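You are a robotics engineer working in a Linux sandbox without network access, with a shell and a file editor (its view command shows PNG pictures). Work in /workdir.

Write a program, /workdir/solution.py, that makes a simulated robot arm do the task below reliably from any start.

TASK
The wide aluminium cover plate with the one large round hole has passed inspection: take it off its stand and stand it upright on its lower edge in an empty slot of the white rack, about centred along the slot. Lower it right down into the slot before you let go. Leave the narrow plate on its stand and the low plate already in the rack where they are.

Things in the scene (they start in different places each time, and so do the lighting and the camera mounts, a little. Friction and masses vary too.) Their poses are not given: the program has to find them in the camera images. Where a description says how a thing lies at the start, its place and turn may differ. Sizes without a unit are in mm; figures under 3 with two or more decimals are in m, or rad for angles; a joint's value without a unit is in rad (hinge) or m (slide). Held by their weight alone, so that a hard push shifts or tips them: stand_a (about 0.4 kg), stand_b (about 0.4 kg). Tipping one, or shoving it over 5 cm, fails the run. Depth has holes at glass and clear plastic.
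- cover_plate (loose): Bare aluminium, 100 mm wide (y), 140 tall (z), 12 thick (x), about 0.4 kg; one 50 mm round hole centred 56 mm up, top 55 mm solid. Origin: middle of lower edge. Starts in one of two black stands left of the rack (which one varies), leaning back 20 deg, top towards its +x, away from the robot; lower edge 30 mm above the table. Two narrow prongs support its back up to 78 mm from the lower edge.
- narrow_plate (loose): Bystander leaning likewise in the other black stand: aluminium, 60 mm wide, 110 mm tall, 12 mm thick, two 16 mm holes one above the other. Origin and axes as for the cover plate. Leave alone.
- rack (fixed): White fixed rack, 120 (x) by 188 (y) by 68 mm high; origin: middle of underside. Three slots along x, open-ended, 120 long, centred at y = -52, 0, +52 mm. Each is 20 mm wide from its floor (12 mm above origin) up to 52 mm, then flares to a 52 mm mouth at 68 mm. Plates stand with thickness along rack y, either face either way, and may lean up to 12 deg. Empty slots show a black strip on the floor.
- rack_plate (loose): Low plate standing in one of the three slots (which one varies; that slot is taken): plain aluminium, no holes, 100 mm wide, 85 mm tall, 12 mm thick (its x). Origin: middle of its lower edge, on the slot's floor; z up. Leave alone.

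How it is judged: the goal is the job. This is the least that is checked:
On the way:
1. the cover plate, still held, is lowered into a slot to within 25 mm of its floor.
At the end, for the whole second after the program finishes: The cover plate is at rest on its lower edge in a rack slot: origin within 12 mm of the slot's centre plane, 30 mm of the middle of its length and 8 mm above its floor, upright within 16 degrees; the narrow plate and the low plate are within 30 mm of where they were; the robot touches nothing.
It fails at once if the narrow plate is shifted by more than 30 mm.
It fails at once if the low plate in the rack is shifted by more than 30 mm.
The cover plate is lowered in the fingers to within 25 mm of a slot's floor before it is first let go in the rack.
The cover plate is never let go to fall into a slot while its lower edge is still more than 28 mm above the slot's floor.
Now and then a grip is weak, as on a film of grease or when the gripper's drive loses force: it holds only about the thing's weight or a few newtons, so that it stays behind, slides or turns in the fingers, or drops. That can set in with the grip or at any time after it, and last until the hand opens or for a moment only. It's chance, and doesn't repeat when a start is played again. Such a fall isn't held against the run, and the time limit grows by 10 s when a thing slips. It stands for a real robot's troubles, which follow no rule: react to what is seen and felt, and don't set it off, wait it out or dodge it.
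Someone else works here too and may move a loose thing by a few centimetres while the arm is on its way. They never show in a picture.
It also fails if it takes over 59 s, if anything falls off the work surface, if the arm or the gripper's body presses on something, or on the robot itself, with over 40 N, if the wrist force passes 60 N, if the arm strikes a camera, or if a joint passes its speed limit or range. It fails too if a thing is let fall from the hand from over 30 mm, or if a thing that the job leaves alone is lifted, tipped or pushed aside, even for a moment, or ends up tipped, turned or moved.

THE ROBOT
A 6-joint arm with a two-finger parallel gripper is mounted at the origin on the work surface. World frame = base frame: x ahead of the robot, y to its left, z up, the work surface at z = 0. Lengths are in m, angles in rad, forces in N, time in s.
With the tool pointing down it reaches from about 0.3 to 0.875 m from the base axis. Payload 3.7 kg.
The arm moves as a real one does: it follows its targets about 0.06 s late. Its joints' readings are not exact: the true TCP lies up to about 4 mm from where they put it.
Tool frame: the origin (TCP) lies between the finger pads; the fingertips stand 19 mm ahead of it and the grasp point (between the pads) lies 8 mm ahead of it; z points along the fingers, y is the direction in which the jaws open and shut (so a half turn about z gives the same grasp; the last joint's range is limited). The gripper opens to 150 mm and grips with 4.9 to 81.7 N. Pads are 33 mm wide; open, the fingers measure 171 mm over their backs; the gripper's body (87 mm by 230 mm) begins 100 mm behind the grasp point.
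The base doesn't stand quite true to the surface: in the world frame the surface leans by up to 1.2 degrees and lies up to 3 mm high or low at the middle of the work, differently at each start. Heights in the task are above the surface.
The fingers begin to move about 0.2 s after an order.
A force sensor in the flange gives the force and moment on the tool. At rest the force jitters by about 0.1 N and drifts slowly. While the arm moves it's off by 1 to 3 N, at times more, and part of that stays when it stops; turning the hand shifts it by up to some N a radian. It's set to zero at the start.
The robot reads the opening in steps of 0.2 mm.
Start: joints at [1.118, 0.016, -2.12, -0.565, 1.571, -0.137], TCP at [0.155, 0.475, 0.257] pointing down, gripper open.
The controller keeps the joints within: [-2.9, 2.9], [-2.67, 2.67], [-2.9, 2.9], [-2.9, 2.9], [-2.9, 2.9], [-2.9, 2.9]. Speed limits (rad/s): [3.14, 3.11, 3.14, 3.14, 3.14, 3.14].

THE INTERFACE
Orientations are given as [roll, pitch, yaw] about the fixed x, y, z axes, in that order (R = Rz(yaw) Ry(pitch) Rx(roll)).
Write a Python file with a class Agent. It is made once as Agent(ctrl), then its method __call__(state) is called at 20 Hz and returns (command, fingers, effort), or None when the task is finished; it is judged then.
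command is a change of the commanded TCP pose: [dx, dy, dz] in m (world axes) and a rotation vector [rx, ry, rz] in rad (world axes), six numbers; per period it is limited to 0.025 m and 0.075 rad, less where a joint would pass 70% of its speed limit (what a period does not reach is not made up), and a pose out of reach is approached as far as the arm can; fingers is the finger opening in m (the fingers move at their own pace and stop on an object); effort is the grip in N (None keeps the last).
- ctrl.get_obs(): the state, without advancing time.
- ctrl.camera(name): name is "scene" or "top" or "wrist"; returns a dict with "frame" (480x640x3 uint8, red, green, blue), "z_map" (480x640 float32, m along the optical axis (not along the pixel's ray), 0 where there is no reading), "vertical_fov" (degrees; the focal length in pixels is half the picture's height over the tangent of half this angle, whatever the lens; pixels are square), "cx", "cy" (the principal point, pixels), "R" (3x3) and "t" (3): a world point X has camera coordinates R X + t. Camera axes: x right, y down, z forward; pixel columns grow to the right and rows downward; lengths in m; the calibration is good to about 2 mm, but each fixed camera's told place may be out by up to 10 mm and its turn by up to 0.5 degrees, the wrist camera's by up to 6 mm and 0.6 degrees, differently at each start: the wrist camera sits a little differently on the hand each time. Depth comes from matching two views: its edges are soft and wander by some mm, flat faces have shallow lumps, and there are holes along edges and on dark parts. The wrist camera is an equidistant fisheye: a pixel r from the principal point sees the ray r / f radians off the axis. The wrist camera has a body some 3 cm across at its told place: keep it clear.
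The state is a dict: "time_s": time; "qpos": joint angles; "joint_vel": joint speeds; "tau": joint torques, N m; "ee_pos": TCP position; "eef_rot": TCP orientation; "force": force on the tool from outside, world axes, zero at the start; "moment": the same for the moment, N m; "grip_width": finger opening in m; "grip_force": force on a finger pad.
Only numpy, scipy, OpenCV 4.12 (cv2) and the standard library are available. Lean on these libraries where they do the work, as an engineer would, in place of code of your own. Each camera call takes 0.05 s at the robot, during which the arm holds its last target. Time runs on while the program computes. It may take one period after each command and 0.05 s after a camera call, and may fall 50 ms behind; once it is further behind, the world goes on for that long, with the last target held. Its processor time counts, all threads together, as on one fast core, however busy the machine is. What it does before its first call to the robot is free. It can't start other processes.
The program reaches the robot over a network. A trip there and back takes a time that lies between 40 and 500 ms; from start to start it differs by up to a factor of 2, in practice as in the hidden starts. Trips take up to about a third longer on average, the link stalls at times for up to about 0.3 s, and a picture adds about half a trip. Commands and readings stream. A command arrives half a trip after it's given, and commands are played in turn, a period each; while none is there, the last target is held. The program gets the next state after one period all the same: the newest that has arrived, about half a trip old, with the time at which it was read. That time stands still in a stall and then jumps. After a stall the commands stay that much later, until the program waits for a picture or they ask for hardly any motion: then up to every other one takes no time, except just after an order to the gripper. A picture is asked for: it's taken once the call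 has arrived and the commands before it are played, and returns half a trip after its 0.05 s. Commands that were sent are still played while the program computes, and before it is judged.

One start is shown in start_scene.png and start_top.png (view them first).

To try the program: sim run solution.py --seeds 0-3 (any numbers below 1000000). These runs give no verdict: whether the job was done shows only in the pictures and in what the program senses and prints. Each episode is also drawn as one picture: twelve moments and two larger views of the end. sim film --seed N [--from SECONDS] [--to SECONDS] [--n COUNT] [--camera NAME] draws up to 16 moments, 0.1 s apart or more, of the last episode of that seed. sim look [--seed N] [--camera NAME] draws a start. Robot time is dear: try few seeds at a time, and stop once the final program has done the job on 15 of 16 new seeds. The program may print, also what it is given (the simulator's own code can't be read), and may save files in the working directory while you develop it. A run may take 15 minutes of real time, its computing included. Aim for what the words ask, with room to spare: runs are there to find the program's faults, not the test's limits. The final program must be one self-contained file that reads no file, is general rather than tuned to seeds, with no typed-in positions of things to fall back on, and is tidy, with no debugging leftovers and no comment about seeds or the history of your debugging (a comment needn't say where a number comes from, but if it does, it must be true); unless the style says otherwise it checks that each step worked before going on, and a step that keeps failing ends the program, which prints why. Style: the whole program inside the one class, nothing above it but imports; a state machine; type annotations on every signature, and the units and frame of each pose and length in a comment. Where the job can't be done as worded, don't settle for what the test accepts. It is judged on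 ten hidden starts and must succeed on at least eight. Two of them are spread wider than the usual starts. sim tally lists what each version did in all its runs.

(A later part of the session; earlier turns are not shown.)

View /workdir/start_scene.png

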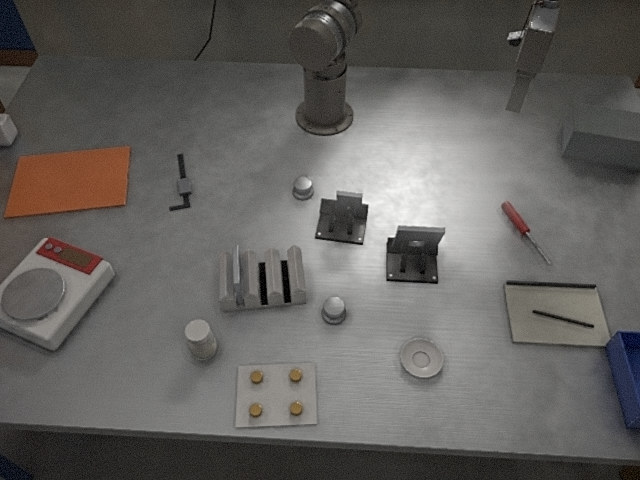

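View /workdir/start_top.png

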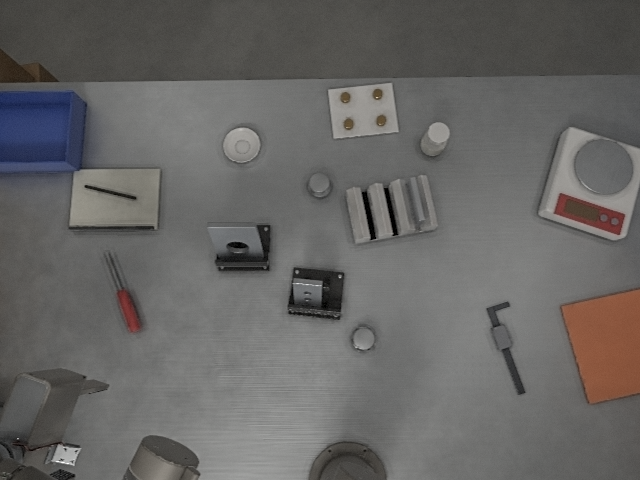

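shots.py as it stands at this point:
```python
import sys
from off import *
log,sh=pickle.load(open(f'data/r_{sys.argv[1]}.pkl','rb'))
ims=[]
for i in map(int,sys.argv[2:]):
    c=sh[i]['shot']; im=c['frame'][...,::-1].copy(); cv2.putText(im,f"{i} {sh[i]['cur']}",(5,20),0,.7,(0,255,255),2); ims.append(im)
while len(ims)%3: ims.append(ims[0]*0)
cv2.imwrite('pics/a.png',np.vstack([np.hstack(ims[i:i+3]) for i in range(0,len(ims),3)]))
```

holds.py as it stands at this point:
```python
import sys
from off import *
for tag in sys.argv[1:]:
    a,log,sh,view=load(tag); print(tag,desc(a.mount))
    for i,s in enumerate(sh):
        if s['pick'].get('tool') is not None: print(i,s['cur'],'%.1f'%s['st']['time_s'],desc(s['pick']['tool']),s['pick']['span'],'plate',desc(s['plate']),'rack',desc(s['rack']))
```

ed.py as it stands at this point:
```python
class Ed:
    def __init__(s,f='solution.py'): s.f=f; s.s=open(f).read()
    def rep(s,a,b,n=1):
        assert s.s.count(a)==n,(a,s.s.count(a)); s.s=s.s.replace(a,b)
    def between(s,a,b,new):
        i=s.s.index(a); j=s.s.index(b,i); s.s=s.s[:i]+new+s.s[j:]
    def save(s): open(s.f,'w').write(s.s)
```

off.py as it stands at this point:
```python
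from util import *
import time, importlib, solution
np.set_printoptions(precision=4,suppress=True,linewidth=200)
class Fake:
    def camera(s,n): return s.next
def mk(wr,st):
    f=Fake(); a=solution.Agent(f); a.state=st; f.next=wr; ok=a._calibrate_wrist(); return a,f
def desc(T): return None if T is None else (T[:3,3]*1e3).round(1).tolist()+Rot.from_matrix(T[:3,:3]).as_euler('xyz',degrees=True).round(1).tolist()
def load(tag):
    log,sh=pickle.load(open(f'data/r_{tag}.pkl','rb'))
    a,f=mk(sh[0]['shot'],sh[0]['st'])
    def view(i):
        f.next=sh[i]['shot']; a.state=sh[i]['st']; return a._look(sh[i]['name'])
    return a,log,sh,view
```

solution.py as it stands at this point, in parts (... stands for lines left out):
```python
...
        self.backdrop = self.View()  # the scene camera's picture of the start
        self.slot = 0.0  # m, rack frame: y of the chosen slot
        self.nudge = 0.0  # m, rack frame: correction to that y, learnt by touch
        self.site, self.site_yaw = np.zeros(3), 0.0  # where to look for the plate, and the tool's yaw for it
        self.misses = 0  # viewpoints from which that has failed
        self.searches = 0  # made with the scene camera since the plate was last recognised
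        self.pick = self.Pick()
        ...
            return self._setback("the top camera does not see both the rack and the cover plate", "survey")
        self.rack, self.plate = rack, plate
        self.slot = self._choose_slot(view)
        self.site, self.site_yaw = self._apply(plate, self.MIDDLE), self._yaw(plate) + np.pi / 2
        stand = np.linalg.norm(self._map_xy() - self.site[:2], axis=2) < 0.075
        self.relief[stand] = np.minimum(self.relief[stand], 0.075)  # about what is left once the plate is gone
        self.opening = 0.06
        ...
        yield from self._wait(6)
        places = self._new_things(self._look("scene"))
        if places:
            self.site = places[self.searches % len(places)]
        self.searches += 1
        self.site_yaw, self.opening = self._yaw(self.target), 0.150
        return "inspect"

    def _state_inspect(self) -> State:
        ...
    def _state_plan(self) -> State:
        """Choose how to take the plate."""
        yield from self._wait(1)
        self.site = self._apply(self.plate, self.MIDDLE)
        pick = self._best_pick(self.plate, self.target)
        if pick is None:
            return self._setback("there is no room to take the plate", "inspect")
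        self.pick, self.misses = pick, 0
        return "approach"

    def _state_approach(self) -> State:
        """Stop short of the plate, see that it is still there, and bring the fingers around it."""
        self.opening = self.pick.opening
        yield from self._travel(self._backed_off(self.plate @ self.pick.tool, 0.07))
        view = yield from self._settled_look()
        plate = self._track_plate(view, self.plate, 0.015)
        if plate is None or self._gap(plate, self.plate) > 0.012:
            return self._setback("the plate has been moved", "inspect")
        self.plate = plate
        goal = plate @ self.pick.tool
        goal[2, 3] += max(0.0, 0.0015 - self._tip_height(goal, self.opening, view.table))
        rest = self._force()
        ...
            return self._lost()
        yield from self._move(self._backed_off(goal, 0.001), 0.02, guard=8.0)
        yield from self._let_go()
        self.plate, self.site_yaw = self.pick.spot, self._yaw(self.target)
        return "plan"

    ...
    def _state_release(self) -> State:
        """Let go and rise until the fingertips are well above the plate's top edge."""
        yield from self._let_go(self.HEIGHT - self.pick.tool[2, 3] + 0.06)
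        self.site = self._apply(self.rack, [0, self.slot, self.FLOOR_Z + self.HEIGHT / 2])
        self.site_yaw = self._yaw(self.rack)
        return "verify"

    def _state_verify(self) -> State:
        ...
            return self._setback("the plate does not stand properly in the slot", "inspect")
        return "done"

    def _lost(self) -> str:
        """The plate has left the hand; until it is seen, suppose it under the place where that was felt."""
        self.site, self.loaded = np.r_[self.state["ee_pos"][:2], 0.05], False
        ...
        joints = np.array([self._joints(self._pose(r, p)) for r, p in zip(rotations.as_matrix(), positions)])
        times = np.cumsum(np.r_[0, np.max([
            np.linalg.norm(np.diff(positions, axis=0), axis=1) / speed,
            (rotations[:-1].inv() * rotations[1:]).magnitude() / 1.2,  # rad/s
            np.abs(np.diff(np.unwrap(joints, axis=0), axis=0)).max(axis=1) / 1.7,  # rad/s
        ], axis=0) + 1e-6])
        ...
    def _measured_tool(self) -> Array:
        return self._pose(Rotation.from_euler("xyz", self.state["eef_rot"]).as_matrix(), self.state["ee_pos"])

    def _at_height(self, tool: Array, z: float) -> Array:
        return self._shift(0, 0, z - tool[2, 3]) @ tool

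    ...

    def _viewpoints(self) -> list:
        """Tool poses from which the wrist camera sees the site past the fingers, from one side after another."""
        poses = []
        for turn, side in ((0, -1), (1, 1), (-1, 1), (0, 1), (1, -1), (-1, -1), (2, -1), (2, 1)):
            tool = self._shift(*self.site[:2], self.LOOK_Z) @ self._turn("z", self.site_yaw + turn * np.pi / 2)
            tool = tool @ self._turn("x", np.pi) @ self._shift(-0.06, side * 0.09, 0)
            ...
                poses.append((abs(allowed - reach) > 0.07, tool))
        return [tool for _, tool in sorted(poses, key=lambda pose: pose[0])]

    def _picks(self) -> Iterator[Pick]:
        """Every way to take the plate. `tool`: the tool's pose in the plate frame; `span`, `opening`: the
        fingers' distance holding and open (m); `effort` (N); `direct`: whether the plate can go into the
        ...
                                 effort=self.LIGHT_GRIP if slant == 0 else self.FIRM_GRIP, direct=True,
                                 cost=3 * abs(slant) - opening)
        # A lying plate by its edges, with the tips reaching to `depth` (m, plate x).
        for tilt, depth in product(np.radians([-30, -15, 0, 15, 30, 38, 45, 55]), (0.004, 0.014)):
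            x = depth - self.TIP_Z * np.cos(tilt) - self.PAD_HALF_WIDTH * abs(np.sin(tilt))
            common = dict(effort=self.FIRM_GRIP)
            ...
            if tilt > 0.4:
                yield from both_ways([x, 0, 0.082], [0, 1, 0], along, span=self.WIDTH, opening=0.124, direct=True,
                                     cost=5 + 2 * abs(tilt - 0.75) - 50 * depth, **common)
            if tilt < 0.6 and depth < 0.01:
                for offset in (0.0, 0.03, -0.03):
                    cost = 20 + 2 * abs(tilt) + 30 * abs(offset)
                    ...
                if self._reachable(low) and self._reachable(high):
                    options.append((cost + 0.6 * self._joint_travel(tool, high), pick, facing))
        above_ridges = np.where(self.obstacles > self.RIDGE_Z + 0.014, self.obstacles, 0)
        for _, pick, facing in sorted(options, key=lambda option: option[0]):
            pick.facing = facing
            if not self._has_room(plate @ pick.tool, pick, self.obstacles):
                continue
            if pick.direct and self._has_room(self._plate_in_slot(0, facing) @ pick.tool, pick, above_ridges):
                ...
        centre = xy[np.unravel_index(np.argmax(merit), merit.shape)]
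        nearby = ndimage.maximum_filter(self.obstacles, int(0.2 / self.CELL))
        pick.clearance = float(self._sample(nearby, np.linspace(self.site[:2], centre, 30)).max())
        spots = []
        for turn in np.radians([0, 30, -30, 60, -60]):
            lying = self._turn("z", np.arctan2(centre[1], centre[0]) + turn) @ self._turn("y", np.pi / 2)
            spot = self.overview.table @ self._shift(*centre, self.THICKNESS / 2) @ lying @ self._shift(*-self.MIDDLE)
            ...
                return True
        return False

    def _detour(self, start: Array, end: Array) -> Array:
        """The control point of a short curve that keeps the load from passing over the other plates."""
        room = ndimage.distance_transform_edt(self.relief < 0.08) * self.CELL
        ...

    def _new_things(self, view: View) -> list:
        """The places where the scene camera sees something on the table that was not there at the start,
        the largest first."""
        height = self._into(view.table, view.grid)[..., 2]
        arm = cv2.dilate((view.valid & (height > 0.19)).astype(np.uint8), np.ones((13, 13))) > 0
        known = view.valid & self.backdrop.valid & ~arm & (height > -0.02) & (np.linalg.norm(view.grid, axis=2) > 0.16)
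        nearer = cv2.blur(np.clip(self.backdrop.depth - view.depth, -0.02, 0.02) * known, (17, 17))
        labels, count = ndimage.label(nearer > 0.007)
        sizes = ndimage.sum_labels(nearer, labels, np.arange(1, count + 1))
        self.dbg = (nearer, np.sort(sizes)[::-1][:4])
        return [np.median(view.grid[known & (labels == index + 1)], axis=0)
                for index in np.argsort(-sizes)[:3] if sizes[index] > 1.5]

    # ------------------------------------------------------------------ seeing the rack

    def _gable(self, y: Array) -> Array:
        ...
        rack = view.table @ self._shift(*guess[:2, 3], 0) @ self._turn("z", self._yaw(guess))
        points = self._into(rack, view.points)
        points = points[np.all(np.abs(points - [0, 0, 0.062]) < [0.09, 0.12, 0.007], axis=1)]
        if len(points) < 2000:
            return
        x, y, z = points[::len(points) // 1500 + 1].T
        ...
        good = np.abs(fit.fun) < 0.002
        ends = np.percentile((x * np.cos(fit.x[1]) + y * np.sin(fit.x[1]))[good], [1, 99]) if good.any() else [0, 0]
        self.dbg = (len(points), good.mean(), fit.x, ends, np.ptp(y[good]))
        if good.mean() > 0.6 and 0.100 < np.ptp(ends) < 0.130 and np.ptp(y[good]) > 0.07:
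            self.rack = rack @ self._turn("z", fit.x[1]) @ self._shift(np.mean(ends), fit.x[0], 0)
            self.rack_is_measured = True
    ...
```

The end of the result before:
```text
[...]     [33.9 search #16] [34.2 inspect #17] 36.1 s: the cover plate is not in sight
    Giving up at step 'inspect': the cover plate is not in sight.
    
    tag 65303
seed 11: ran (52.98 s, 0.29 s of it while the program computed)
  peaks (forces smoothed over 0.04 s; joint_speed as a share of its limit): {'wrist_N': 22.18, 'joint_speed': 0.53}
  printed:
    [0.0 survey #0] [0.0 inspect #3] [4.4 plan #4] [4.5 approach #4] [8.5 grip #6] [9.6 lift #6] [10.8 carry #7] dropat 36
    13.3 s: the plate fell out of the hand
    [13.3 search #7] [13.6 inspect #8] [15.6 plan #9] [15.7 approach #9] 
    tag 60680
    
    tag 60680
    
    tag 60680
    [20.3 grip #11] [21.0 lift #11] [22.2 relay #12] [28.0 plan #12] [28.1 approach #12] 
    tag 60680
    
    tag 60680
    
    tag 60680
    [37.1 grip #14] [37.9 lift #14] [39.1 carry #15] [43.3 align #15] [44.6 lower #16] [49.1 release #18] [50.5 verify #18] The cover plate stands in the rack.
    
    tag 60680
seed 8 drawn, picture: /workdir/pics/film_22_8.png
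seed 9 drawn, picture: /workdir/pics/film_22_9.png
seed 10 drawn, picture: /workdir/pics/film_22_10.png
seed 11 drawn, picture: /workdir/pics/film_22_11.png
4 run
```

```bash
cd /workdir; python3 shots.py 07623 7 8 9 12 14 15; cp pics/a.png pics/b.png; python3 shots.py 50071 7 8 9 10 11 12;  cp pics/a.png pics/c.png; python3 shots.py 65303 7 8 9 11 12 14; python3 holds.py 07623 60680 | cut -c1-200
```

View /workdir/pics/b.png

View /workdir/pics/c.png

View /workdir/pics/a.png

```text
07623 [79.0, 13.2, -189.2, -13.3, 0.0, 89.9]
4 approach 5.6 [0.0, 0.0, 112.0, 180.0, 0.0, 90.0] 0.012 plate [461.8, 72.0, 37.0, -0.2, 19.9, 6.8] rack [448.0, -168.0, 4.4, -0.1, 0.4, 12.0]
5 approach 8.1 [0.0, 0.0, 112.0, 180.0, 0.0, 90.0] 0.012 plate [460.7, 72.6, 33.0, -0.1, 19.9, 6.8] rack [448.0, -168.0, 4.4, -0.1, 0.4, 12.0]
6 lift 10.3 [0.3, 0.3, 111.7, 180.0, -0.0, 90.0] 0.012 plate [460.5, 72.2, 33.4, -0.1, 19.9, 6.8] rack [448.0, -168.0, 4.4, -0.1, 0.4, 12.0]
7 search 13.7 [0.0, 0.8, 112.1, 180.0, -0.2, 90.0] 0.012 plate [460.5, 72.2, 33.4, -0.1, 19.9, 6.8] rack [448.0, -168.0, 4.4, -0.1, 0.4, 12.0]
8 inspect 15.0 [0.0, 0.8, 112.1, 180.0, -0.2, 90.0] 0.012 plate [460.5, 72.2, 33.4, -0.1, 19.9, 6.8] rack [448.0, -168.0, 4.4, -0.1, 0.4, 12.0]
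9 approach 17.4 [-15.0, 0.0, 70.0, 90.0, 0.0, 90.0] 0.14 plate [420.5, 37.0, 14.8, 89.7, 84.1, 58.8] rack [448.0, -168.0, 4.4, -0.1, 0.4, 12.0]
10 approach 19.9 [-15.0, 0.0, 70.0, 90.0, 0.0, 90.0] 0.14 plate [420.3, 38.4, 15.1, 88.5, 84.2, 57.5] rack [448.0, -168.0, 4.4, -0.1, 0.4, 12.0]
11 lift 21.9 [-14.7, -0.6, 70.2, 90.0, 0.4, 90.1] 0.14 plate [420.7, 39.4, 15.4, 88.7, 84.2, 57.2] rack [448.0, -168.0, 4.4, -0.1, 0.4, 12.0]
12 approach 31.0 [-21.1, 0.0, 82.0, 180.0, -45.0, 0.0] 0.1 plate [591.7, -206.6, 10.5, -159.0, 89.7, -112.7] rack [448.0, -168.0, 4.4, -0.1, 0.4, 12.0]
13 approach 33.6 [-21.1, 0.0, 82.0, 180.0, -45.0, 0.0] 0.1 plate [599.1, -205.3, 7.8, -146.9, 89.5, -100.0] rack [448.0, -168.0, 4.4, -0.1, 0.4, 12.0]
14 lift 35.8 [-20.9, -0.5, 81.0, 179.8, -44.8, 0.2] 0.1 plate [599.3, -204.0, 7.7, -127.9, 89.6, -81.0] rack [448.0, -168.0, 4.4, -0.1, 0.4, 12.0]
15 align 40.9 [-21.5, 0.6, 81.3, 179.7, -43.9, 0.2] 0.1 plate [599.3, -204.0, 7.7, -127.9, 89.6, -81.0] rack [448.0, -168.0, 4.4, -0.1, 0.4, 12.0]
16 align 41.8 [-21.4, 0.5, 81.9, 179.7, -45.0, 0.3] 0.1 plate [599.3, -204.0, 7.7, -127.9, 89.6, -81.0] rack [448.0, -168.0, 4.4, -0.1, 0.4, 12.0]
17 align 42.8 [-21.3, 0.5, 80.9, 179.6, -45.1, 0.4] 0.1 plate [599.3, -204.0, 7.7, -127.9, 89.6, -81.0] rack [448.0, -168.0, 4.4, -0.1, 0.4, 12.0]
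18 align 43.7 [-21.4, 0.5, 80.9, 179.6, -45.1, 0.4] 0.1 plate [599.3, -204.0, 7.7, -127.9, 89.6, -81.0] rack [448.0, -168.0, 4.4, -0.1, 0.4, 12.0]
19 align 44.6 [-21.3, 0.5, 80.9, 179.6, -45.1, 0.5] 0.1 plate [599.3, -204.0, 7.7, -127.9, 89.6, -81.0] rack [448.0, -168.0, 4.4, -0.1, 0.4, 12.0]
20 align 45.5 [-21.3, 0.5, 80.9, 179.6, -45.0, 0.4] 0.1 plate [599.3, -204.0, 7.7, -127.9, 89.6, -81.0] rack [448.0, -168.0, 4.4, -0.1, 0.4, 12.0]
21 align 46.4 [-21.4, 0.5, 80.9, 179.6, -45.1, 0.5] 0.1 plate [599.3, -204.0, 7.7, -127.9, 89.6, -81.0] rack [448.0, -168.0, 4.4, -0.1, 0.4, 12.0]
22 align 47.3 [-21.4, 0.5, 80.9, 179.6, -45.1, 0.3] 0.1 plate [599.3, -204.0, 7.7, -127.9, 89.6, -81.0] rack [448.0, -168.0, 4.4, -0.1, 0.4, 12.0]
60680 [78.3, 9.5, -191.7, -13.3, 0.0, 89.9]
4 approach 5.3 [0.0, 0.0, 112.0, 180.0, 0.0, 90.0] 0.012 plate [436.0, -16.1, 33.8, -0.2, 19.0, -43.1] rack [436.0, -312.0, 0.3, -0.5, 0.1, 16.0]
5 approach 7.8 [0.0, 0.0, 112.0, 180.0, 0.0, 90.0] 0.012 plate [436.0, -14.9, 29.5, 0.1, 19.0, -43.1] rack [436.0, -312.0, 0.3, -0.5, 0.1, 16.0]
6 lift 10.1 [0.5, -0.4, 111.9, -180.0, -0.1, 90.0] 0.012 plate [435.7, -14.5, 29.8, -0.0, 19.0, -43.1] rack [436.0, -312.0, 0.3, -0.5, 0.1, 16.0]
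7 search 13.6 [0.0, 0.3, 112.4, 180.0, -0.1, 90.0] 0.012 plate [435.7, -14.5, 29.8, -0.0, 19.0, -43.1] rack [436.0, -312.0, 0.3, -0.5, 0.1, 16.0]
8 inspect 14.9 [0.0, 0.3, 112.4, 180.0, -0.1, 90.0] 0.012 plate [435.7, -14.5, 29.8, -0.0, 19.0, -43.1] rack [436.0, -312.0, 0.3, -0.5, 0.1, 16.0]
9 approach 17.2 [-15.0, 0.0, 70.0, 90.0, 0.0, 90.0] 0.14 plate [567.9, -202.3, 9.5, 47.9, 88.7, -43.4] rack [444.8, -316.3, 3.6, -1.1, -0.5, 16.5]
10 approach 19.7 [-15.0, 0.0, 70.0, 90.0, 0.0, 90.0] 0.14 plate [567.7, -200.5, 8.8, 29.7, 89.0, -62.0] rack [444.8, -316.3, 3.6, -1.1, -0.5, 16.5]
11 lift 21.6 [-15.0, -1.0, 70.6, 90.1, -0.0, 90.0] 0.14 plate [568.7, -199.9, 8.8, 29.0, 88.9, -62.7] rack [444.8, -316.3, 3.6, -1.1, -0.5, 16.5]
12 approach 33.8 [-21.1, 0.0, 82.0, 180.0, 52.0, 180.0] 0.1 plate [571.2, -257.9, 10.4, -91.0, 88.8, -49.7] rack [444.8, -316.3, 3.6, -1.1, -0.5, 16.5]
13 approach 36.2 [-21.1, 0.0, 82.0, 180.0, 52.0, 180.0] 0.1 plate [572.1, -254.4, 8.2, -53.1, 89.5, -11.9] rack [444.8, -316.3, 3.6, -1.1, -0.5, 16.5]
14 lift 38.5 [-21.1, -0.5, 82.1, -180.0, 51.9, 180.0] 0.1 plate [572.7, -255.2, 8.2, -44.1, 89.5, -2.9] rack [444.8, -316.3, 3.6, -1.1, -0.5, 16.5]
15 align 43.5 [-22.2, -0.5, 82.5, -180.0, 50.6, 180.0] 0.1 plate [572.7, -255.2, 8.2, -44.1, 89.5, -2.9] rack [444.8, -316.3, 3.6, -1.1, -0.5, 16.5]
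16 lower 46.1 [-22.0, -1.1, 83.1, 179.3, 52.1, 179.4] 0.1 plate [572.7, -255.2, 8.2, -44.1, 89.5, -2.9] rack [441.1, -315.8, 3.8, -0.5, -0.0, 16.6]
17 lower 48.1 [-22.0, -1.0, 81.1, 179.4, 52.2, 179.4] 0.1 plate [572.7, -255.2, 8.2, -44.1, 89.5, -2.9] rack [441.1, -315.8, 3.8, -0.5, -0.0, 16.6]
18 verify 50.7 [-22.1, -1.0, 81.4, 179.4, 51.2, 179.5] 0.1 plate [572.7, -255.2, 8.2, -44.1, 89.5, -2.9] rack [441.1, -315.8, 3.8, -0.5, -0.0, 16.6]
```

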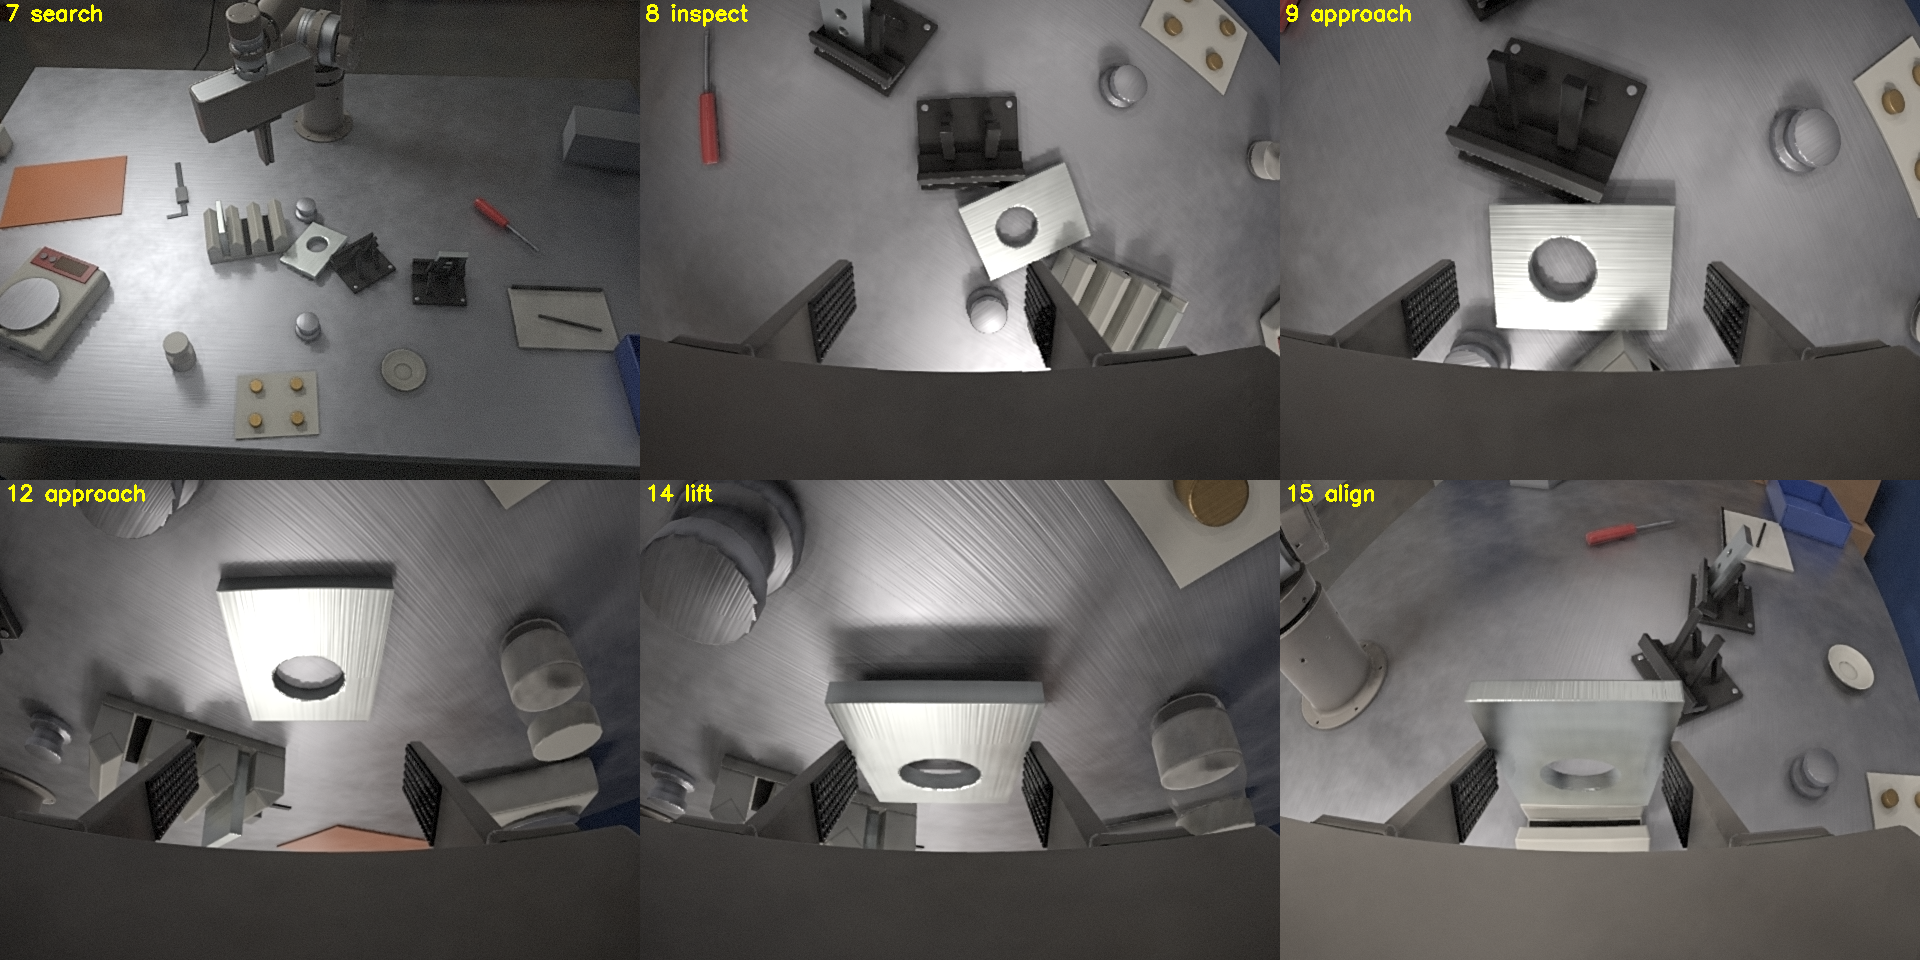

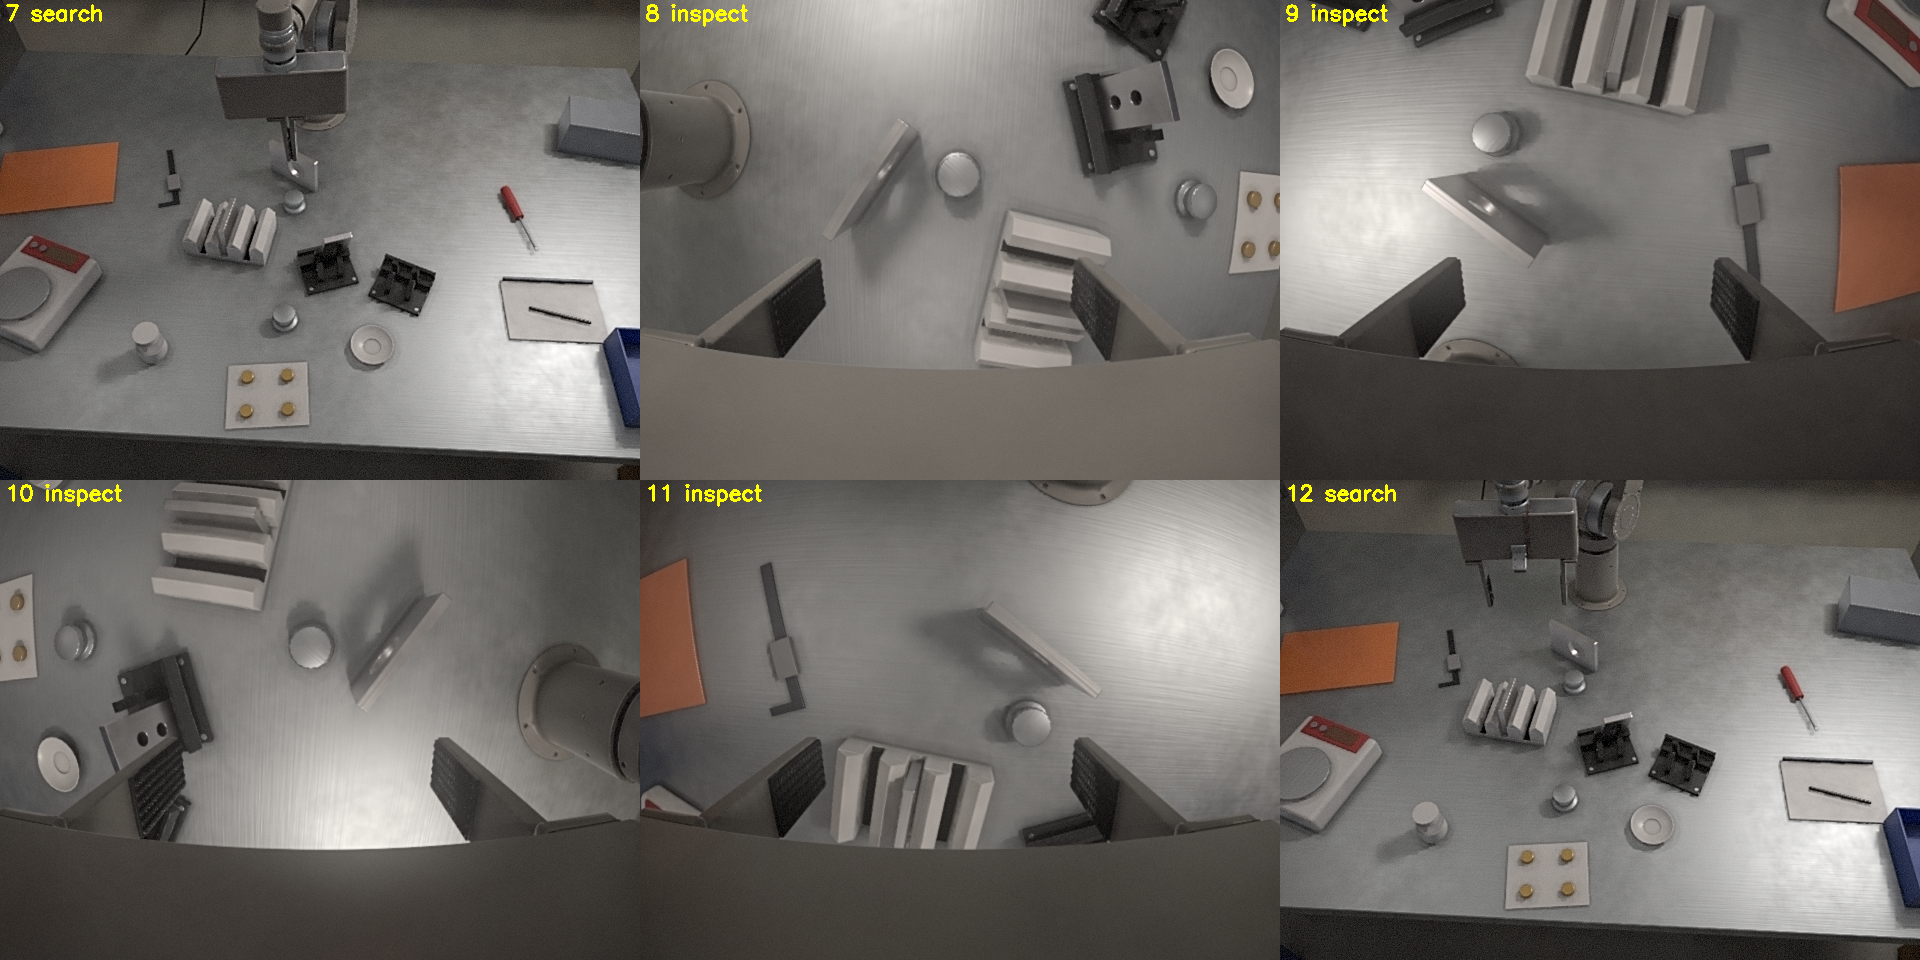

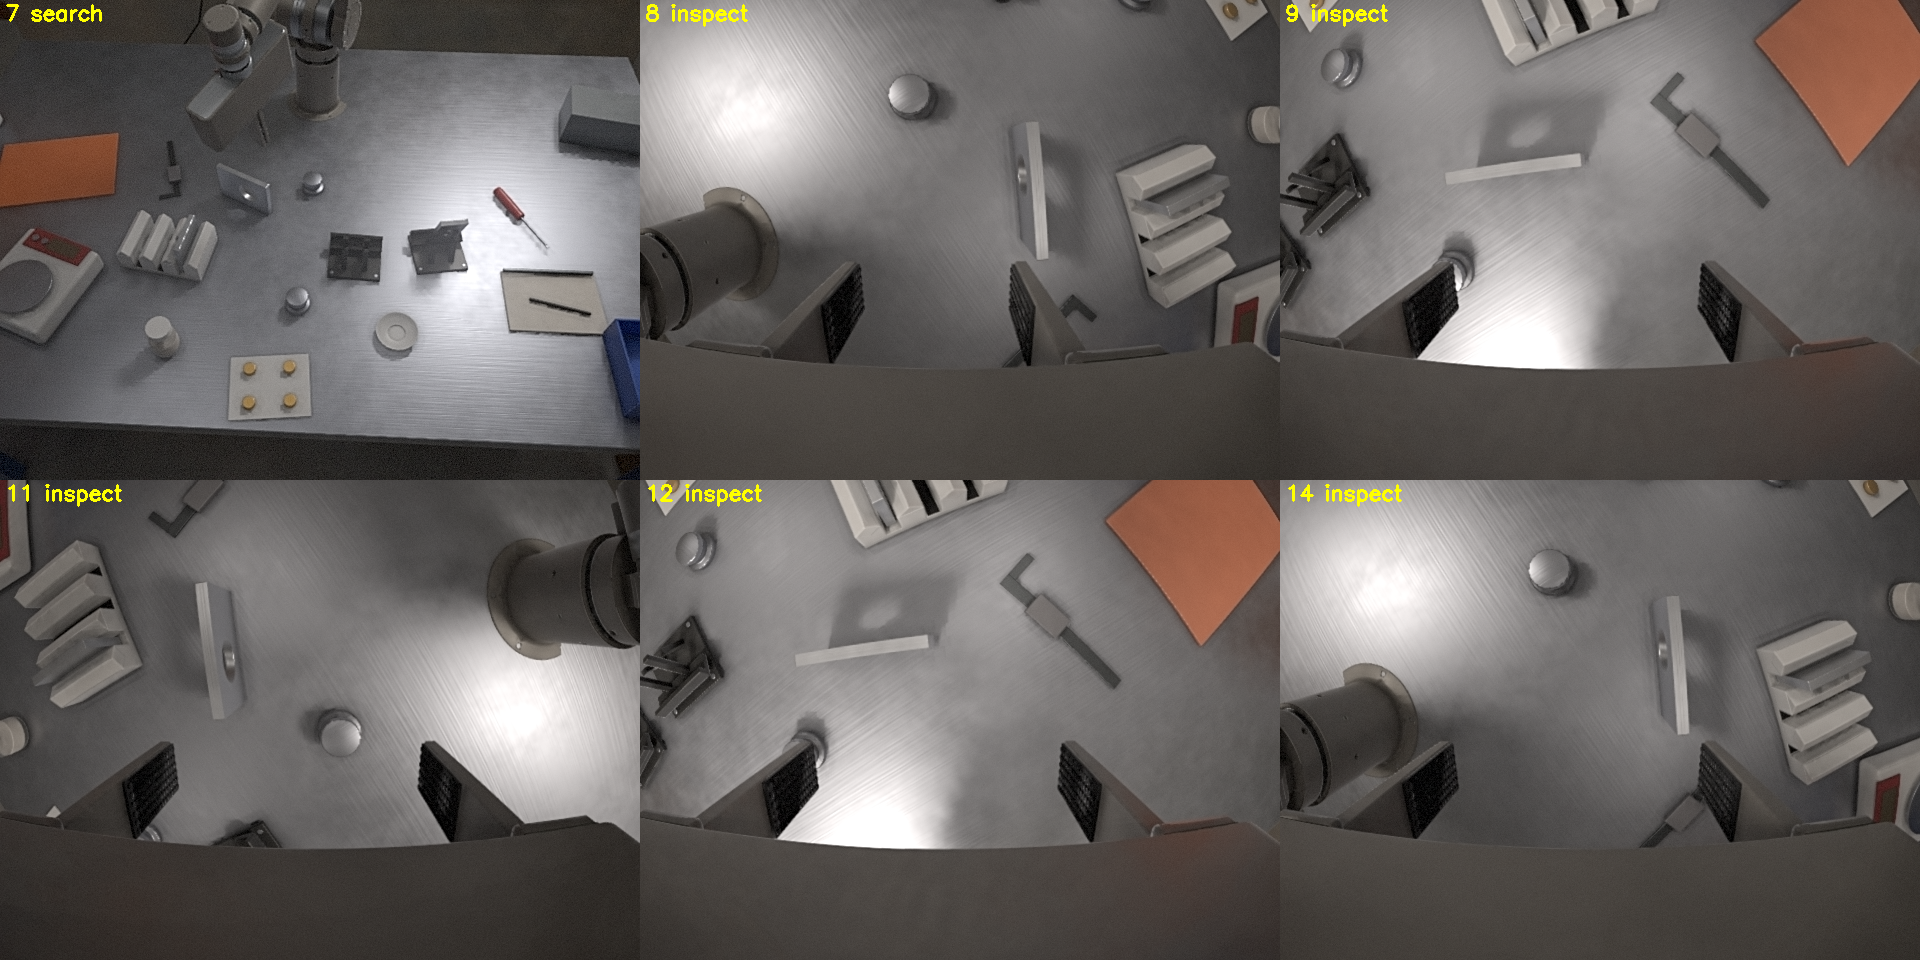

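```bash
cd /workdir; python3 - <<'E'
from ed import *
e=Ed(); rep=e.rep; between=e.between
rep('''        self.site, self.site_yaw = np.zeros(3), 0.0  # where to look for the plate, and the tool's yaw for it
''','''        self.site, self.normal = np.zeros(3), np.zeros(3)  # where to look for the plate, and which way it may face
''')
rep('''        self.site, self.site_yaw = self._apply(plate, self.MIDDLE), self._yaw(plate) + np.pi / 2
''','''        self._expect(plate)
''')
rep('''            self.site = places[self.searches % len(places)]
        self.searches += 1
        self.site_yaw, self.opening = self._yaw(self.target), 0.150
''','''            self.site, self.normal = places[self.searches % len(places)]
        self.searches, self.opening = self.searches + 1, 0.150
''')
rep('''        self.site = self._apply(self.plate, self.MIDDLE)
        pick =''','''        self._expect(self.plate)
        pick =''')
rep('''        self.pick, self.misses = pick, 0
        return "approach"
''','''        self.pick, self.misses = pick, 0
        slanted = pick.tool[2, 2] > -0.99  # such a hold leaves the wrist camera a poor view of the rack
        return "gauge" if slanted and not self.rack_is_measured else "approach"

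    def _state_gauge(self) -> State:
        """Measure the rack with the empty hand."""
        tool = self._pointing_down(self.rack[:3, 3], self._yaw(self.rack)) @ self._shift(-0.04, 0, 0)
        yield from self._travel(tool)
        self._refine_rack((yield from self._settled_look()))
        if not self.rack_is_measured:
            return self._setback("the wrist camera cannot make out the rack", "gauge")
        return "plan"
''')
rep("self.plate, self.site_yaw = self.pick.spot, self._yaw(self.target)","self.plate = self.pick.spot")
rep('''        self.site = self._apply(self.rack, [0, self.slot, self.FLOOR_Z + self.HEIGHT / 2])
        self.site_yaw = self._yaw(self.rack)
''','''        self._expect(self._plate_in_slot(0.0, self.pick.facing))
''')
rep('''    def _lost(self)''','''    def _expect(self, plate: Array) -> None:
        """Note where to look for the plate next time."""
        self.site, self.normal = self._apply(plate, self.MIDDLE), -plate[:3, 0]

    def _lost(self)''')
rep('''    def _at_height(''','''    def _pointing_down(self, point: Array, yaw: float) -> Array:
        """The tool pose at looking height straight over a point."""
        return self._shift(point[0], point[1], self.LOOK_Z) @ self._turn("z", yaw) @ self._turn("x", np.pi)

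    def _at_height(''')
between("        poses = []\n        for turn, side in","    def _picks",'''        flat = abs(self.normal[2]) > 0.8
        bearing = self._yaw(self.target) + np.pi / 2 if flat else np.arctan2(self.normal[1], self.normal[0])
        distance = max(0.09, 0.24 - 0.45 * abs(self.normal[2]))  # m: an upright face is seen from further off
        poses = []
        for turn in (0, np.pi, np.pi / 2, -np.pi / 2):
            options = []
            for side in (1, -1):
                tool = self._pointing_down(self.site, bearing + turn - side * np.pi / 2)
                tool = tool @ self._shift(-0.06, -side * distance, 0)
                reach = np.hypot(*tool[:2, 3])
                allowed = np.clip(reach, 0.32, 0.78)
                tool[:2, 3] *= allowed / reach
                if abs(self._joints(tool)[5]) < 2.75:
                    options.append((abs(allowed - reach) > distance * 0.6 + 0.04, self._joint_travel(self.target, tool), tool))
            poses.append(min(options, key=lambda option: option[:2]))
        return [tool for _, _, tool in sorted(poses, key=lambda pose: pose[0])]

''')
rep("np.radians([-30, -15, 0, 15, 30, 38, 45, 55])","np.radians([-45, -30, -15, 0, 15, 30, 38, 45, 55])")
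rep("if tilt < 0.6 and depth < 0.01:","if tilt < 0.8 and depth < 0.01:")
between("        labels, count = ndimage.label(nearer","    # ------------------------------------------------------------------ seeing the rack",'''        labels, count = ndimage.label(nearer > 0.006)
        sizes = ndimage.sum_labels(nearer, labels, np.arange(1, count + 1))
        self.dbg = (nearer, np.sort(sizes)[::-1][:4])
        places = []
        for index in np.argsort(-sizes)[:3]:
            points = view.grid[known & (labels == index + 1) & (self.backdrop.depth - view.depth > 0.006)]
            if sizes[index] > 2.0:
                points = points[points[:, 2] >= np.percentile(points[:, 2], 30)]
                normal = np.linalg.eigh(np.cov(points.T))[1][:, 0]
                places.append((np.median(points, axis=0), normal * np.copysign(1, normal[2])))
        return places

''')
rep('''the largest first."""
        height =''','''the largest first, each with its rough upward normal."""
        height =''')
rep("magnitude() / 1.2,","magnitude() / 1.35,")
between("        spots = []\n","    def _detour",'''        best = np.inf
        for turn in np.radians([0, 35, -35, 70, -70]):
            lying = self._turn("z", np.arctan2(centre[1], centre[0]) + turn) @ self._turn("y", np.pi / 2)
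            spot = self.overview.table @ self._shift(*centre, self.THICKNESS / 2) @ lying @ self._shift(*-self.MIDDLE)
            tool = spot @ pick.tool
            if self._reachable(tool) and self._has_room(tool, pick, self.obstacles):
                sequel = self._best_pick(spot, tool, direct_only=True)
                cost = np.inf if sequel is None else sequel.cost + 0.6 * self._joint_travel(self.plate @ pick.tool, tool)
                if cost < best:
                    best, pick.spot = cost, spot
        return pick.spot is not None

''')
rep('''        for _, pick, facing in sorted(options, key=lambda option: option[0]):
            pick.facing = facing
''','''        for cost, pick, facing in sorted(options, key=lambda option: option[0]):
            pick.cost, pick.facing = cost, facing
''')
rep("if len(points) < 2000:","if len(points) < 1000:")
rep("np.ptp(y[good]) > 0.07","np.ptp(y[good]) > (0.04 if self.rack_is_measured else 0.12)")
e.save()
E
cat >> off.py <<'E'
def setup(tag):
    a,log,sh,view=load(tag)
    v=view(1); a.backdrop=view(2); a.relief=a._height_map(v,v.points)[0]; a.rack=a._find_rack(v); a.slot=a._choose_slot(v); a.plate=a._find_leaning_plate(v); a._expect(a.plate)
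    m=np.linalg.norm(a._map_xy() - a.site[:2], axis=2) < 0.075; a.relief[m]=np.minimum(a.relief[m],.075)
    return a,log,sh,view
E
cat > t10.py <<'E'
from off import *
import sys
T=time.process_time
for tag in sys.argv[1:]:
    a,log,sh,view=setup(tag); print(tag)
    for i,s in enumerate(sh):
        if s['cur']=='search':
            p=a._new_things(view(i)); print(i,'search',p,a.dbg[1])
            if p: a.site,a.normal=p[0]
        if s['cur']=='inspect' and i>4:
            t=T(); v=a.overview=view(i); a.target=v.tool; a.dbg=None; pl=a._find_face(v,a.site,.18); print(i,'face',desc(pl),a.dbg)
            if pl is not None:
                a.plate=pl; a._expect(pl); a.obstacles=a._obstacle_map(v); p=a._best_pick(pl,v.tool); print('     ',pl[:3,2],p and (desc(p.tool),p.span,p.direct,p.cost,desc(p.spot)),T()-t)
        if s['cur'] in('align','inspect'):
            a.dbg=None; a._refine_rack(view(i)); print('       rack',i,a.rack_is_measured,desc(a.rack),a.dbg)
E
python3 t10.py 07623 50071 65303 60680
```

```text
07623
       rack 3 False [448.0, -168.0, 4.4, -0.1, 0.4, 12.0] (3159, np.float64(0.8281101614434948), array([ 0.0056,  0.0364, -0.0003]), array([-0.0585,  0.0323]), np.float64(0.10939266983556598))
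7 search [(array([0.5274, 0.0239, 0.01  ], dtype=float32), array([ 0.0503, -0.0627,  0.9968])), (array([0.1407, 0.6668, 0.0536], dtype=float32), array([-0.0722,  0.9899,  0.1222])), (array([ 0.227 , -0.6998,  0.0065], dtype=float32), array([-0.0179, -0.0119,  0.9998]))] [35.1611  5.9083  5.7241  4.7725]
8 face [420.4, 37.1, 14.8, 89.6, 84.1, 58.8] (np.float32(0.8382212), np.float32(-0.9989249), np.float32(0.023157835))
      [ 0.8585 -0.5129  0.0007] ([-15.0, 0.0, 70.0, -90.0, 0.0, -90.0], 0.14, False, np.float64(25.500914401434006), [601.2, -214.2, 10.5, -169.0, 89.7, -112.7]) 0.7255724519999998
       rack 8 False [448.0, -168.0, 4.4, -0.1, 0.4, 12.0] (3061, np.float64(0.7110675808031341), array([ 0.0035,  0.0289, -0.0003]), array([-0.0271,  0.0566]), np.float64(0.17917616537139752))
       rack 15 False [448.0, -168.0, 4.4, -0.1, 0.4, 12.0] (2209, np.float64(0.860633484162896), array([ 0.0029,  0.0263, -0.0001]), array([-0.0581,  0.0533]), np.float64(0.021215476222559492))
       rack 16 False [448.0, -168.0, 4.4, -0.1, 0.4, 12.0] (2428, np.float64(0.886326194398682), array([ 0.003 ,  0.0237, -0.0002]), array([-0.058 ,  0.0539]), np.float64(0.02138833840046438))
       rack 17 False [448.0, -168.0, 4.4, -0.1, 0.4, 12.0] (2437, np.float64(0.8958162428219852), array([ 0.0029,  0.0266, -0.0001]), array([-0.0581,  0.0548]), np.float64(0.023315243706462593))
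       rack 18 False [448.0, -168.0, 4.4, -0.1, 0.4, 12.0] (2380, np.float64(0.8949579831932774), array([ 0.0027,  0.0245, -0.0003]), array([-0.0577,  0.0538]), np.float64(0.022260903868140895))
       rack 19 False [448.0, -168.0, 4.4, -0.1, 0.4, 12.0] (2434, np.float64(0.8742810188989318), array([ 0.003 ,  0.0237, -0.0001]), array([-0.0596,  0.054 ]), np.float64(0.022425956654618207))
       rack 20 False [448.0, -168.0, 4.4, -0.1, 0.4, 12.0] (2487, np.float64(0.8882636655948553), array([0.0031, 0.0229, 0.    ]), array([-0.0586,  0.0539]), np.float64(0.022235514571053393))
       rack 21 False [448.0, -168.0, 4.4, -0.1, 0.4, 12.0] (2384, np.float64(0.9018456375838926), array([ 0.0028,  0.022 , -0.0002]), array([-0.0587,  0.0539]), np.float64(0.021637943924697638))
       rack 22 False [448.0, -168.0, 4.4, -0.1, 0.4, 12.0] (2431, np.float64(0.8717105263157895), array([ 0.0029,  0.0281, -0.0001]), array([-0.0577,  0.0548]), np.float64(0.02223500635424302))
50071
       rack 3 False [492.0, -172.0, 3.9, -0.6, 0.6, -8.0] None
7 search [(array([ 0.2703, -0.0319,  0.0444], dtype=float32), array([-0.8258,  0.5357,  0.1761])), (array([-0.1474, -0.8866,  0.0157], dtype=float32), array([-0.0149,  0.0343,  0.9993])), (array([0.5388, 0.098 , 0.0679], dtype=float32), array([-0.5553, -0.8175,  0.1528]))] [19.5082  4.1238  2.5352  2.449 ]
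8 face None (np.float32(-0.56115377), np.float32(-0.9944154), np.float32(0.46689594))
       rack 8 True [476.5, -175.2, 6.1, -0.1, 0.4, -8.6] (5707, np.float64(0.7813594954449895), array([-0.0054, -0.0103, -0.0005]), array([-0.0703,  0.0406]), np.float64(0.18034703995201196))
9 face [312.8, 15.1, 64.0, -89.4, 0.9, 148.3] (np.float32(0.9340868), np.float32(-0.8612744), np.float32(0.12779063))
      [-0.5249 -0.8511  0.01  ] None 0.30437380900000033
       rack 9 True [477.4, -176.9, 7.6, -0.6, 0.2, -8.1] (8051, np.float64(0.8651266766020864), array([-0.0016,  0.0091, -0.0005]), array([-0.0537,  0.0559]), np.float64(0.18033895019069313))
10 face None (np.float32(-0.76922864), np.float32(-0.9922322), np.float32(0.5284772))
       rack 10 True [477.0, -176.8, 7.1, -0.8, 0.6, -7.9] (6102, np.float64(0.7846027846027847), array([ 0.    ,  0.0034, -0.0004]), array([-0.0561,  0.0554]), np.float64(0.12934112202810233))
11 face None (np.float32(0.30286598), np.float32(0.17395036), np.float32(0.29247874))
       rack 11 True [473.3, -175.5, 5.6, -0.4, 0.8, -7.5] (6171, np.float64(0.8202429149797571), array([ 0.0008,  0.0073, -0.0007]), array([-0.0573,  0.0496]), np.float64(0.17916139755285315))
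12 search [(array([ 0.2701, -0.0452,  0.0616], dtype=float32), array([-0.7498,  0.5861,  0.3071])), (array([-0.1366,  0.8525,  0.0119], dtype=float32), array([-0.0749, -0.0658,  0.995 ]))] [26.6302  2.6783  1.6924  1.6377]
13 face None (np.float32(-0.7896024), np.float32(-0.9936987), np.float32(0.534429))
       rack 13 True [476.8, -176.6, 7.0, -0.8, 0.6, -7.5] (5633, np.float64(0.7608232789212207), array([-0.0006, -0.0006, -0.0004]), array([-0.0532,  0.0605]), np.float64(0.12979704747384374))
14 face None (np.float32(-0.5736984), np.float32(-0.993148), np.float32(0.47485313))
       rack 14 True [477.9, -175.6, 6.6, -0.2, 0.5, -7.7] (4578, np.float64(0.8139737991266376), array([ 0.0011, -0.003 , -0.0008]), array([-0.0561,  0.0579]), np.float64(0.17902017155378325))
15 search [(array([ 0.2715, -0.0398,  0.0595], dtype=float32), array([-0.7257,  0.6309,  0.2745])), (array([ 0.4147, -0.2431,  0.053 ], dtype=float32), array([-0.5329, -0.2307,  0.8141]))] [29.9645  2.5896  1.948   1.8429]
16 face None (np.float32(-0.35232586), np.float32(-0.9963667), np.float32(0.4127186))
       rack 16 True [479.5, -177.8, 6.5, -0.8, 0.5, -8.2] (9065, np.float64(0.8231660231660232), array([-0.0019, -0.0094, -0.0004]), array([-0.0534,  0.0573]), np.float64(0.18212683553604214))
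65303
       rack 3 False [547.9, -311.9, -5.6, 0.5, 1.1, -12.0] None
7 search [(array([ 0.3944, -0.1431,  0.0641], dtype=float32), array([-0.8855,  0.4504,  0.1145]))] [29.1535  1.2352  1.1314  1.0724]
8 face None (np.float32(-0.63769674), np.float32(-0.9840115), np.float32(0.5166))
       rack 8 True [542.7, -312.2, 0.9, 0.4, 0.9, -9.6] (4981, np.float64(0.7407704654895666), array([-0.0011,  0.0426, -0.0005]), array([-0.0609,  0.0506]), np.float64(0.1850035311145357))
9 face None (np.float32(-0.81294215), np.float32(-0.9947944), np.float32(0.5411822))
       rack 9 True [542.7, -312.2, 0.9, 0.4, 0.9, -9.6] (2106, np.float64(0.8243114909781576), array([ 0.0005,  0.0099, -0.0008]), array([-0.055 ,  0.0145]), np.float64(0.1270287173673102))
10 search [(array([ 0.3898, -0.148 ,  0.0578], dtype=float32), array([-0.8366,  0.4802,  0.2637]))] [31.5914  1.2884  0.7346  0.7245]
11 face None (np.float32(0.041539796), np.float32(-0.92072326), np.float32(0.34404054))
       rack 11 True [547.3, -313.1, 3.4, 0.3, 0.4, -10.1] (4770, np.float64(0.6580050293378038), array([-0.0001, -0.0103, -0.0006]), array([-0.0518,  0.061 ]), np.float64(0.18118749132539674))
12 face None None
       rack 12 True [547.3, -313.1, 3.4, 0.3, 0.4, -10.1] (2382, np.float64(0.7506297229219143), array([ 0.0006,  0.024 , -0.0009]), array([-0.0587,  0.0129]), np.float64(0.12857746201550965))
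13 search [(array([ 0.3935, -0.1423,  0.0615], dtype=float32), array([-0.8375,  0.4597,  0.2952])), (array([ 0.5838, -0.6413,  0.0464], dtype=float32), array([-0.2652, -0.5229,  0.8101]))] [29.82    2.1     1.4039  1.0558]
14 face None (np.float32(-0.092885666), np.float32(-0.9938795), np.float32(0.36305797))
       rack 14 True [545.0, -312.4, 1.0, 0.3, 0.9, -9.3] (4988, np.float64(0.7297514033680834), array([ 0.0003,  0.0155, -0.0008]), array([-0.0589,  0.0542]), np.float64(0.18209632648814358))
15 face None (np.float32(-0.7573258), np.float32(-0.99495244), np.float32(0.5239296))
       rack 15 True [548.5, -313.7, 2.7, 0.2, 0.4, -9.7] (8031, np.float64(0.830470500373413), array([-0.0007, -0.0083, -0.0005]), array([-0.0525,  0.0599]), np.float64(0.18151758735988105))
16 search [(array([ 0.3896, -0.146 ,  0.0604], dtype=float32), array([-0.8244,  0.4369,  0.3598]))] [29.4757  1.319   1.009   0.3636]
17 face None (np.float32(-0.23713632), np.float32(-0.7326164), np.float32(0.35888287))
       rack 17 True [547.5, -313.7, 2.8, 0.2, 0.4, -9.4] (7936, np.float64(0.7860922146636432), array([-0.0002,  0.0064, -0.0006]), array([-0.0571,  0.055 ]), np.float64(0.1829278057497866))
60680
       rack 3 False [436.0, -312.0, 0.3, -0.5, 0.1, 16.0] (3105, np.float64(0.5323671497584541), array([-0.0052, -0.0244, -0.0003]), array([-0.0496,  0.0615]), np.float64(0.1777620934004996))
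7 search [(array([ 0.5546, -0.2905,  0.0096], dtype=float32), array([0.0099, 0.0124, 0.9999])), (array([ 0.0168, -0.8593,  0.0061], dtype=float32), array([0.0092, 0.0013, 1.    ])), (array([ 0.0051, -0.3307,  0.0005], dtype=float32), array([ 0.0045, -0.0814,  0.9967]))] [25.9806  7.8778  2.1277  1.5695]
8 face [568.0, -202.3, 9.5, 47.7, 88.7, -43.5] (np.float32(0.84536344), np.float32(-0.9954063), np.float32(0.016503664))
      [-0.021  -0.9997  0.015 ] ([-15.0, 0.0, 70.0, 90.0, 0.0, 90.0], 0.14, False, np.float64(24.4301254016923), [622.3, -141.8, 9.3, 39.0, 88.8, -49.7]) 0.393563855
       rack 8 True [444.8, -316.3, 3.6, -1.1, -0.5, 16.5] (5971, np.float64(0.8365706630944407), array([-0.0067,  0.0087, -0.0004]), array([-0.0486,  0.0631]), np.float64(0.18184629093196647))
       rack 15 True [441.1, -315.8, 3.8, -0.5, -0.0, 16.6] (7689, np.float64(0.890015600624025), array([ 0.0015,  0.0023, -0.001 ]), array([-0.0598,  0.053 ]), np.float64(0.11197219944445193))
```

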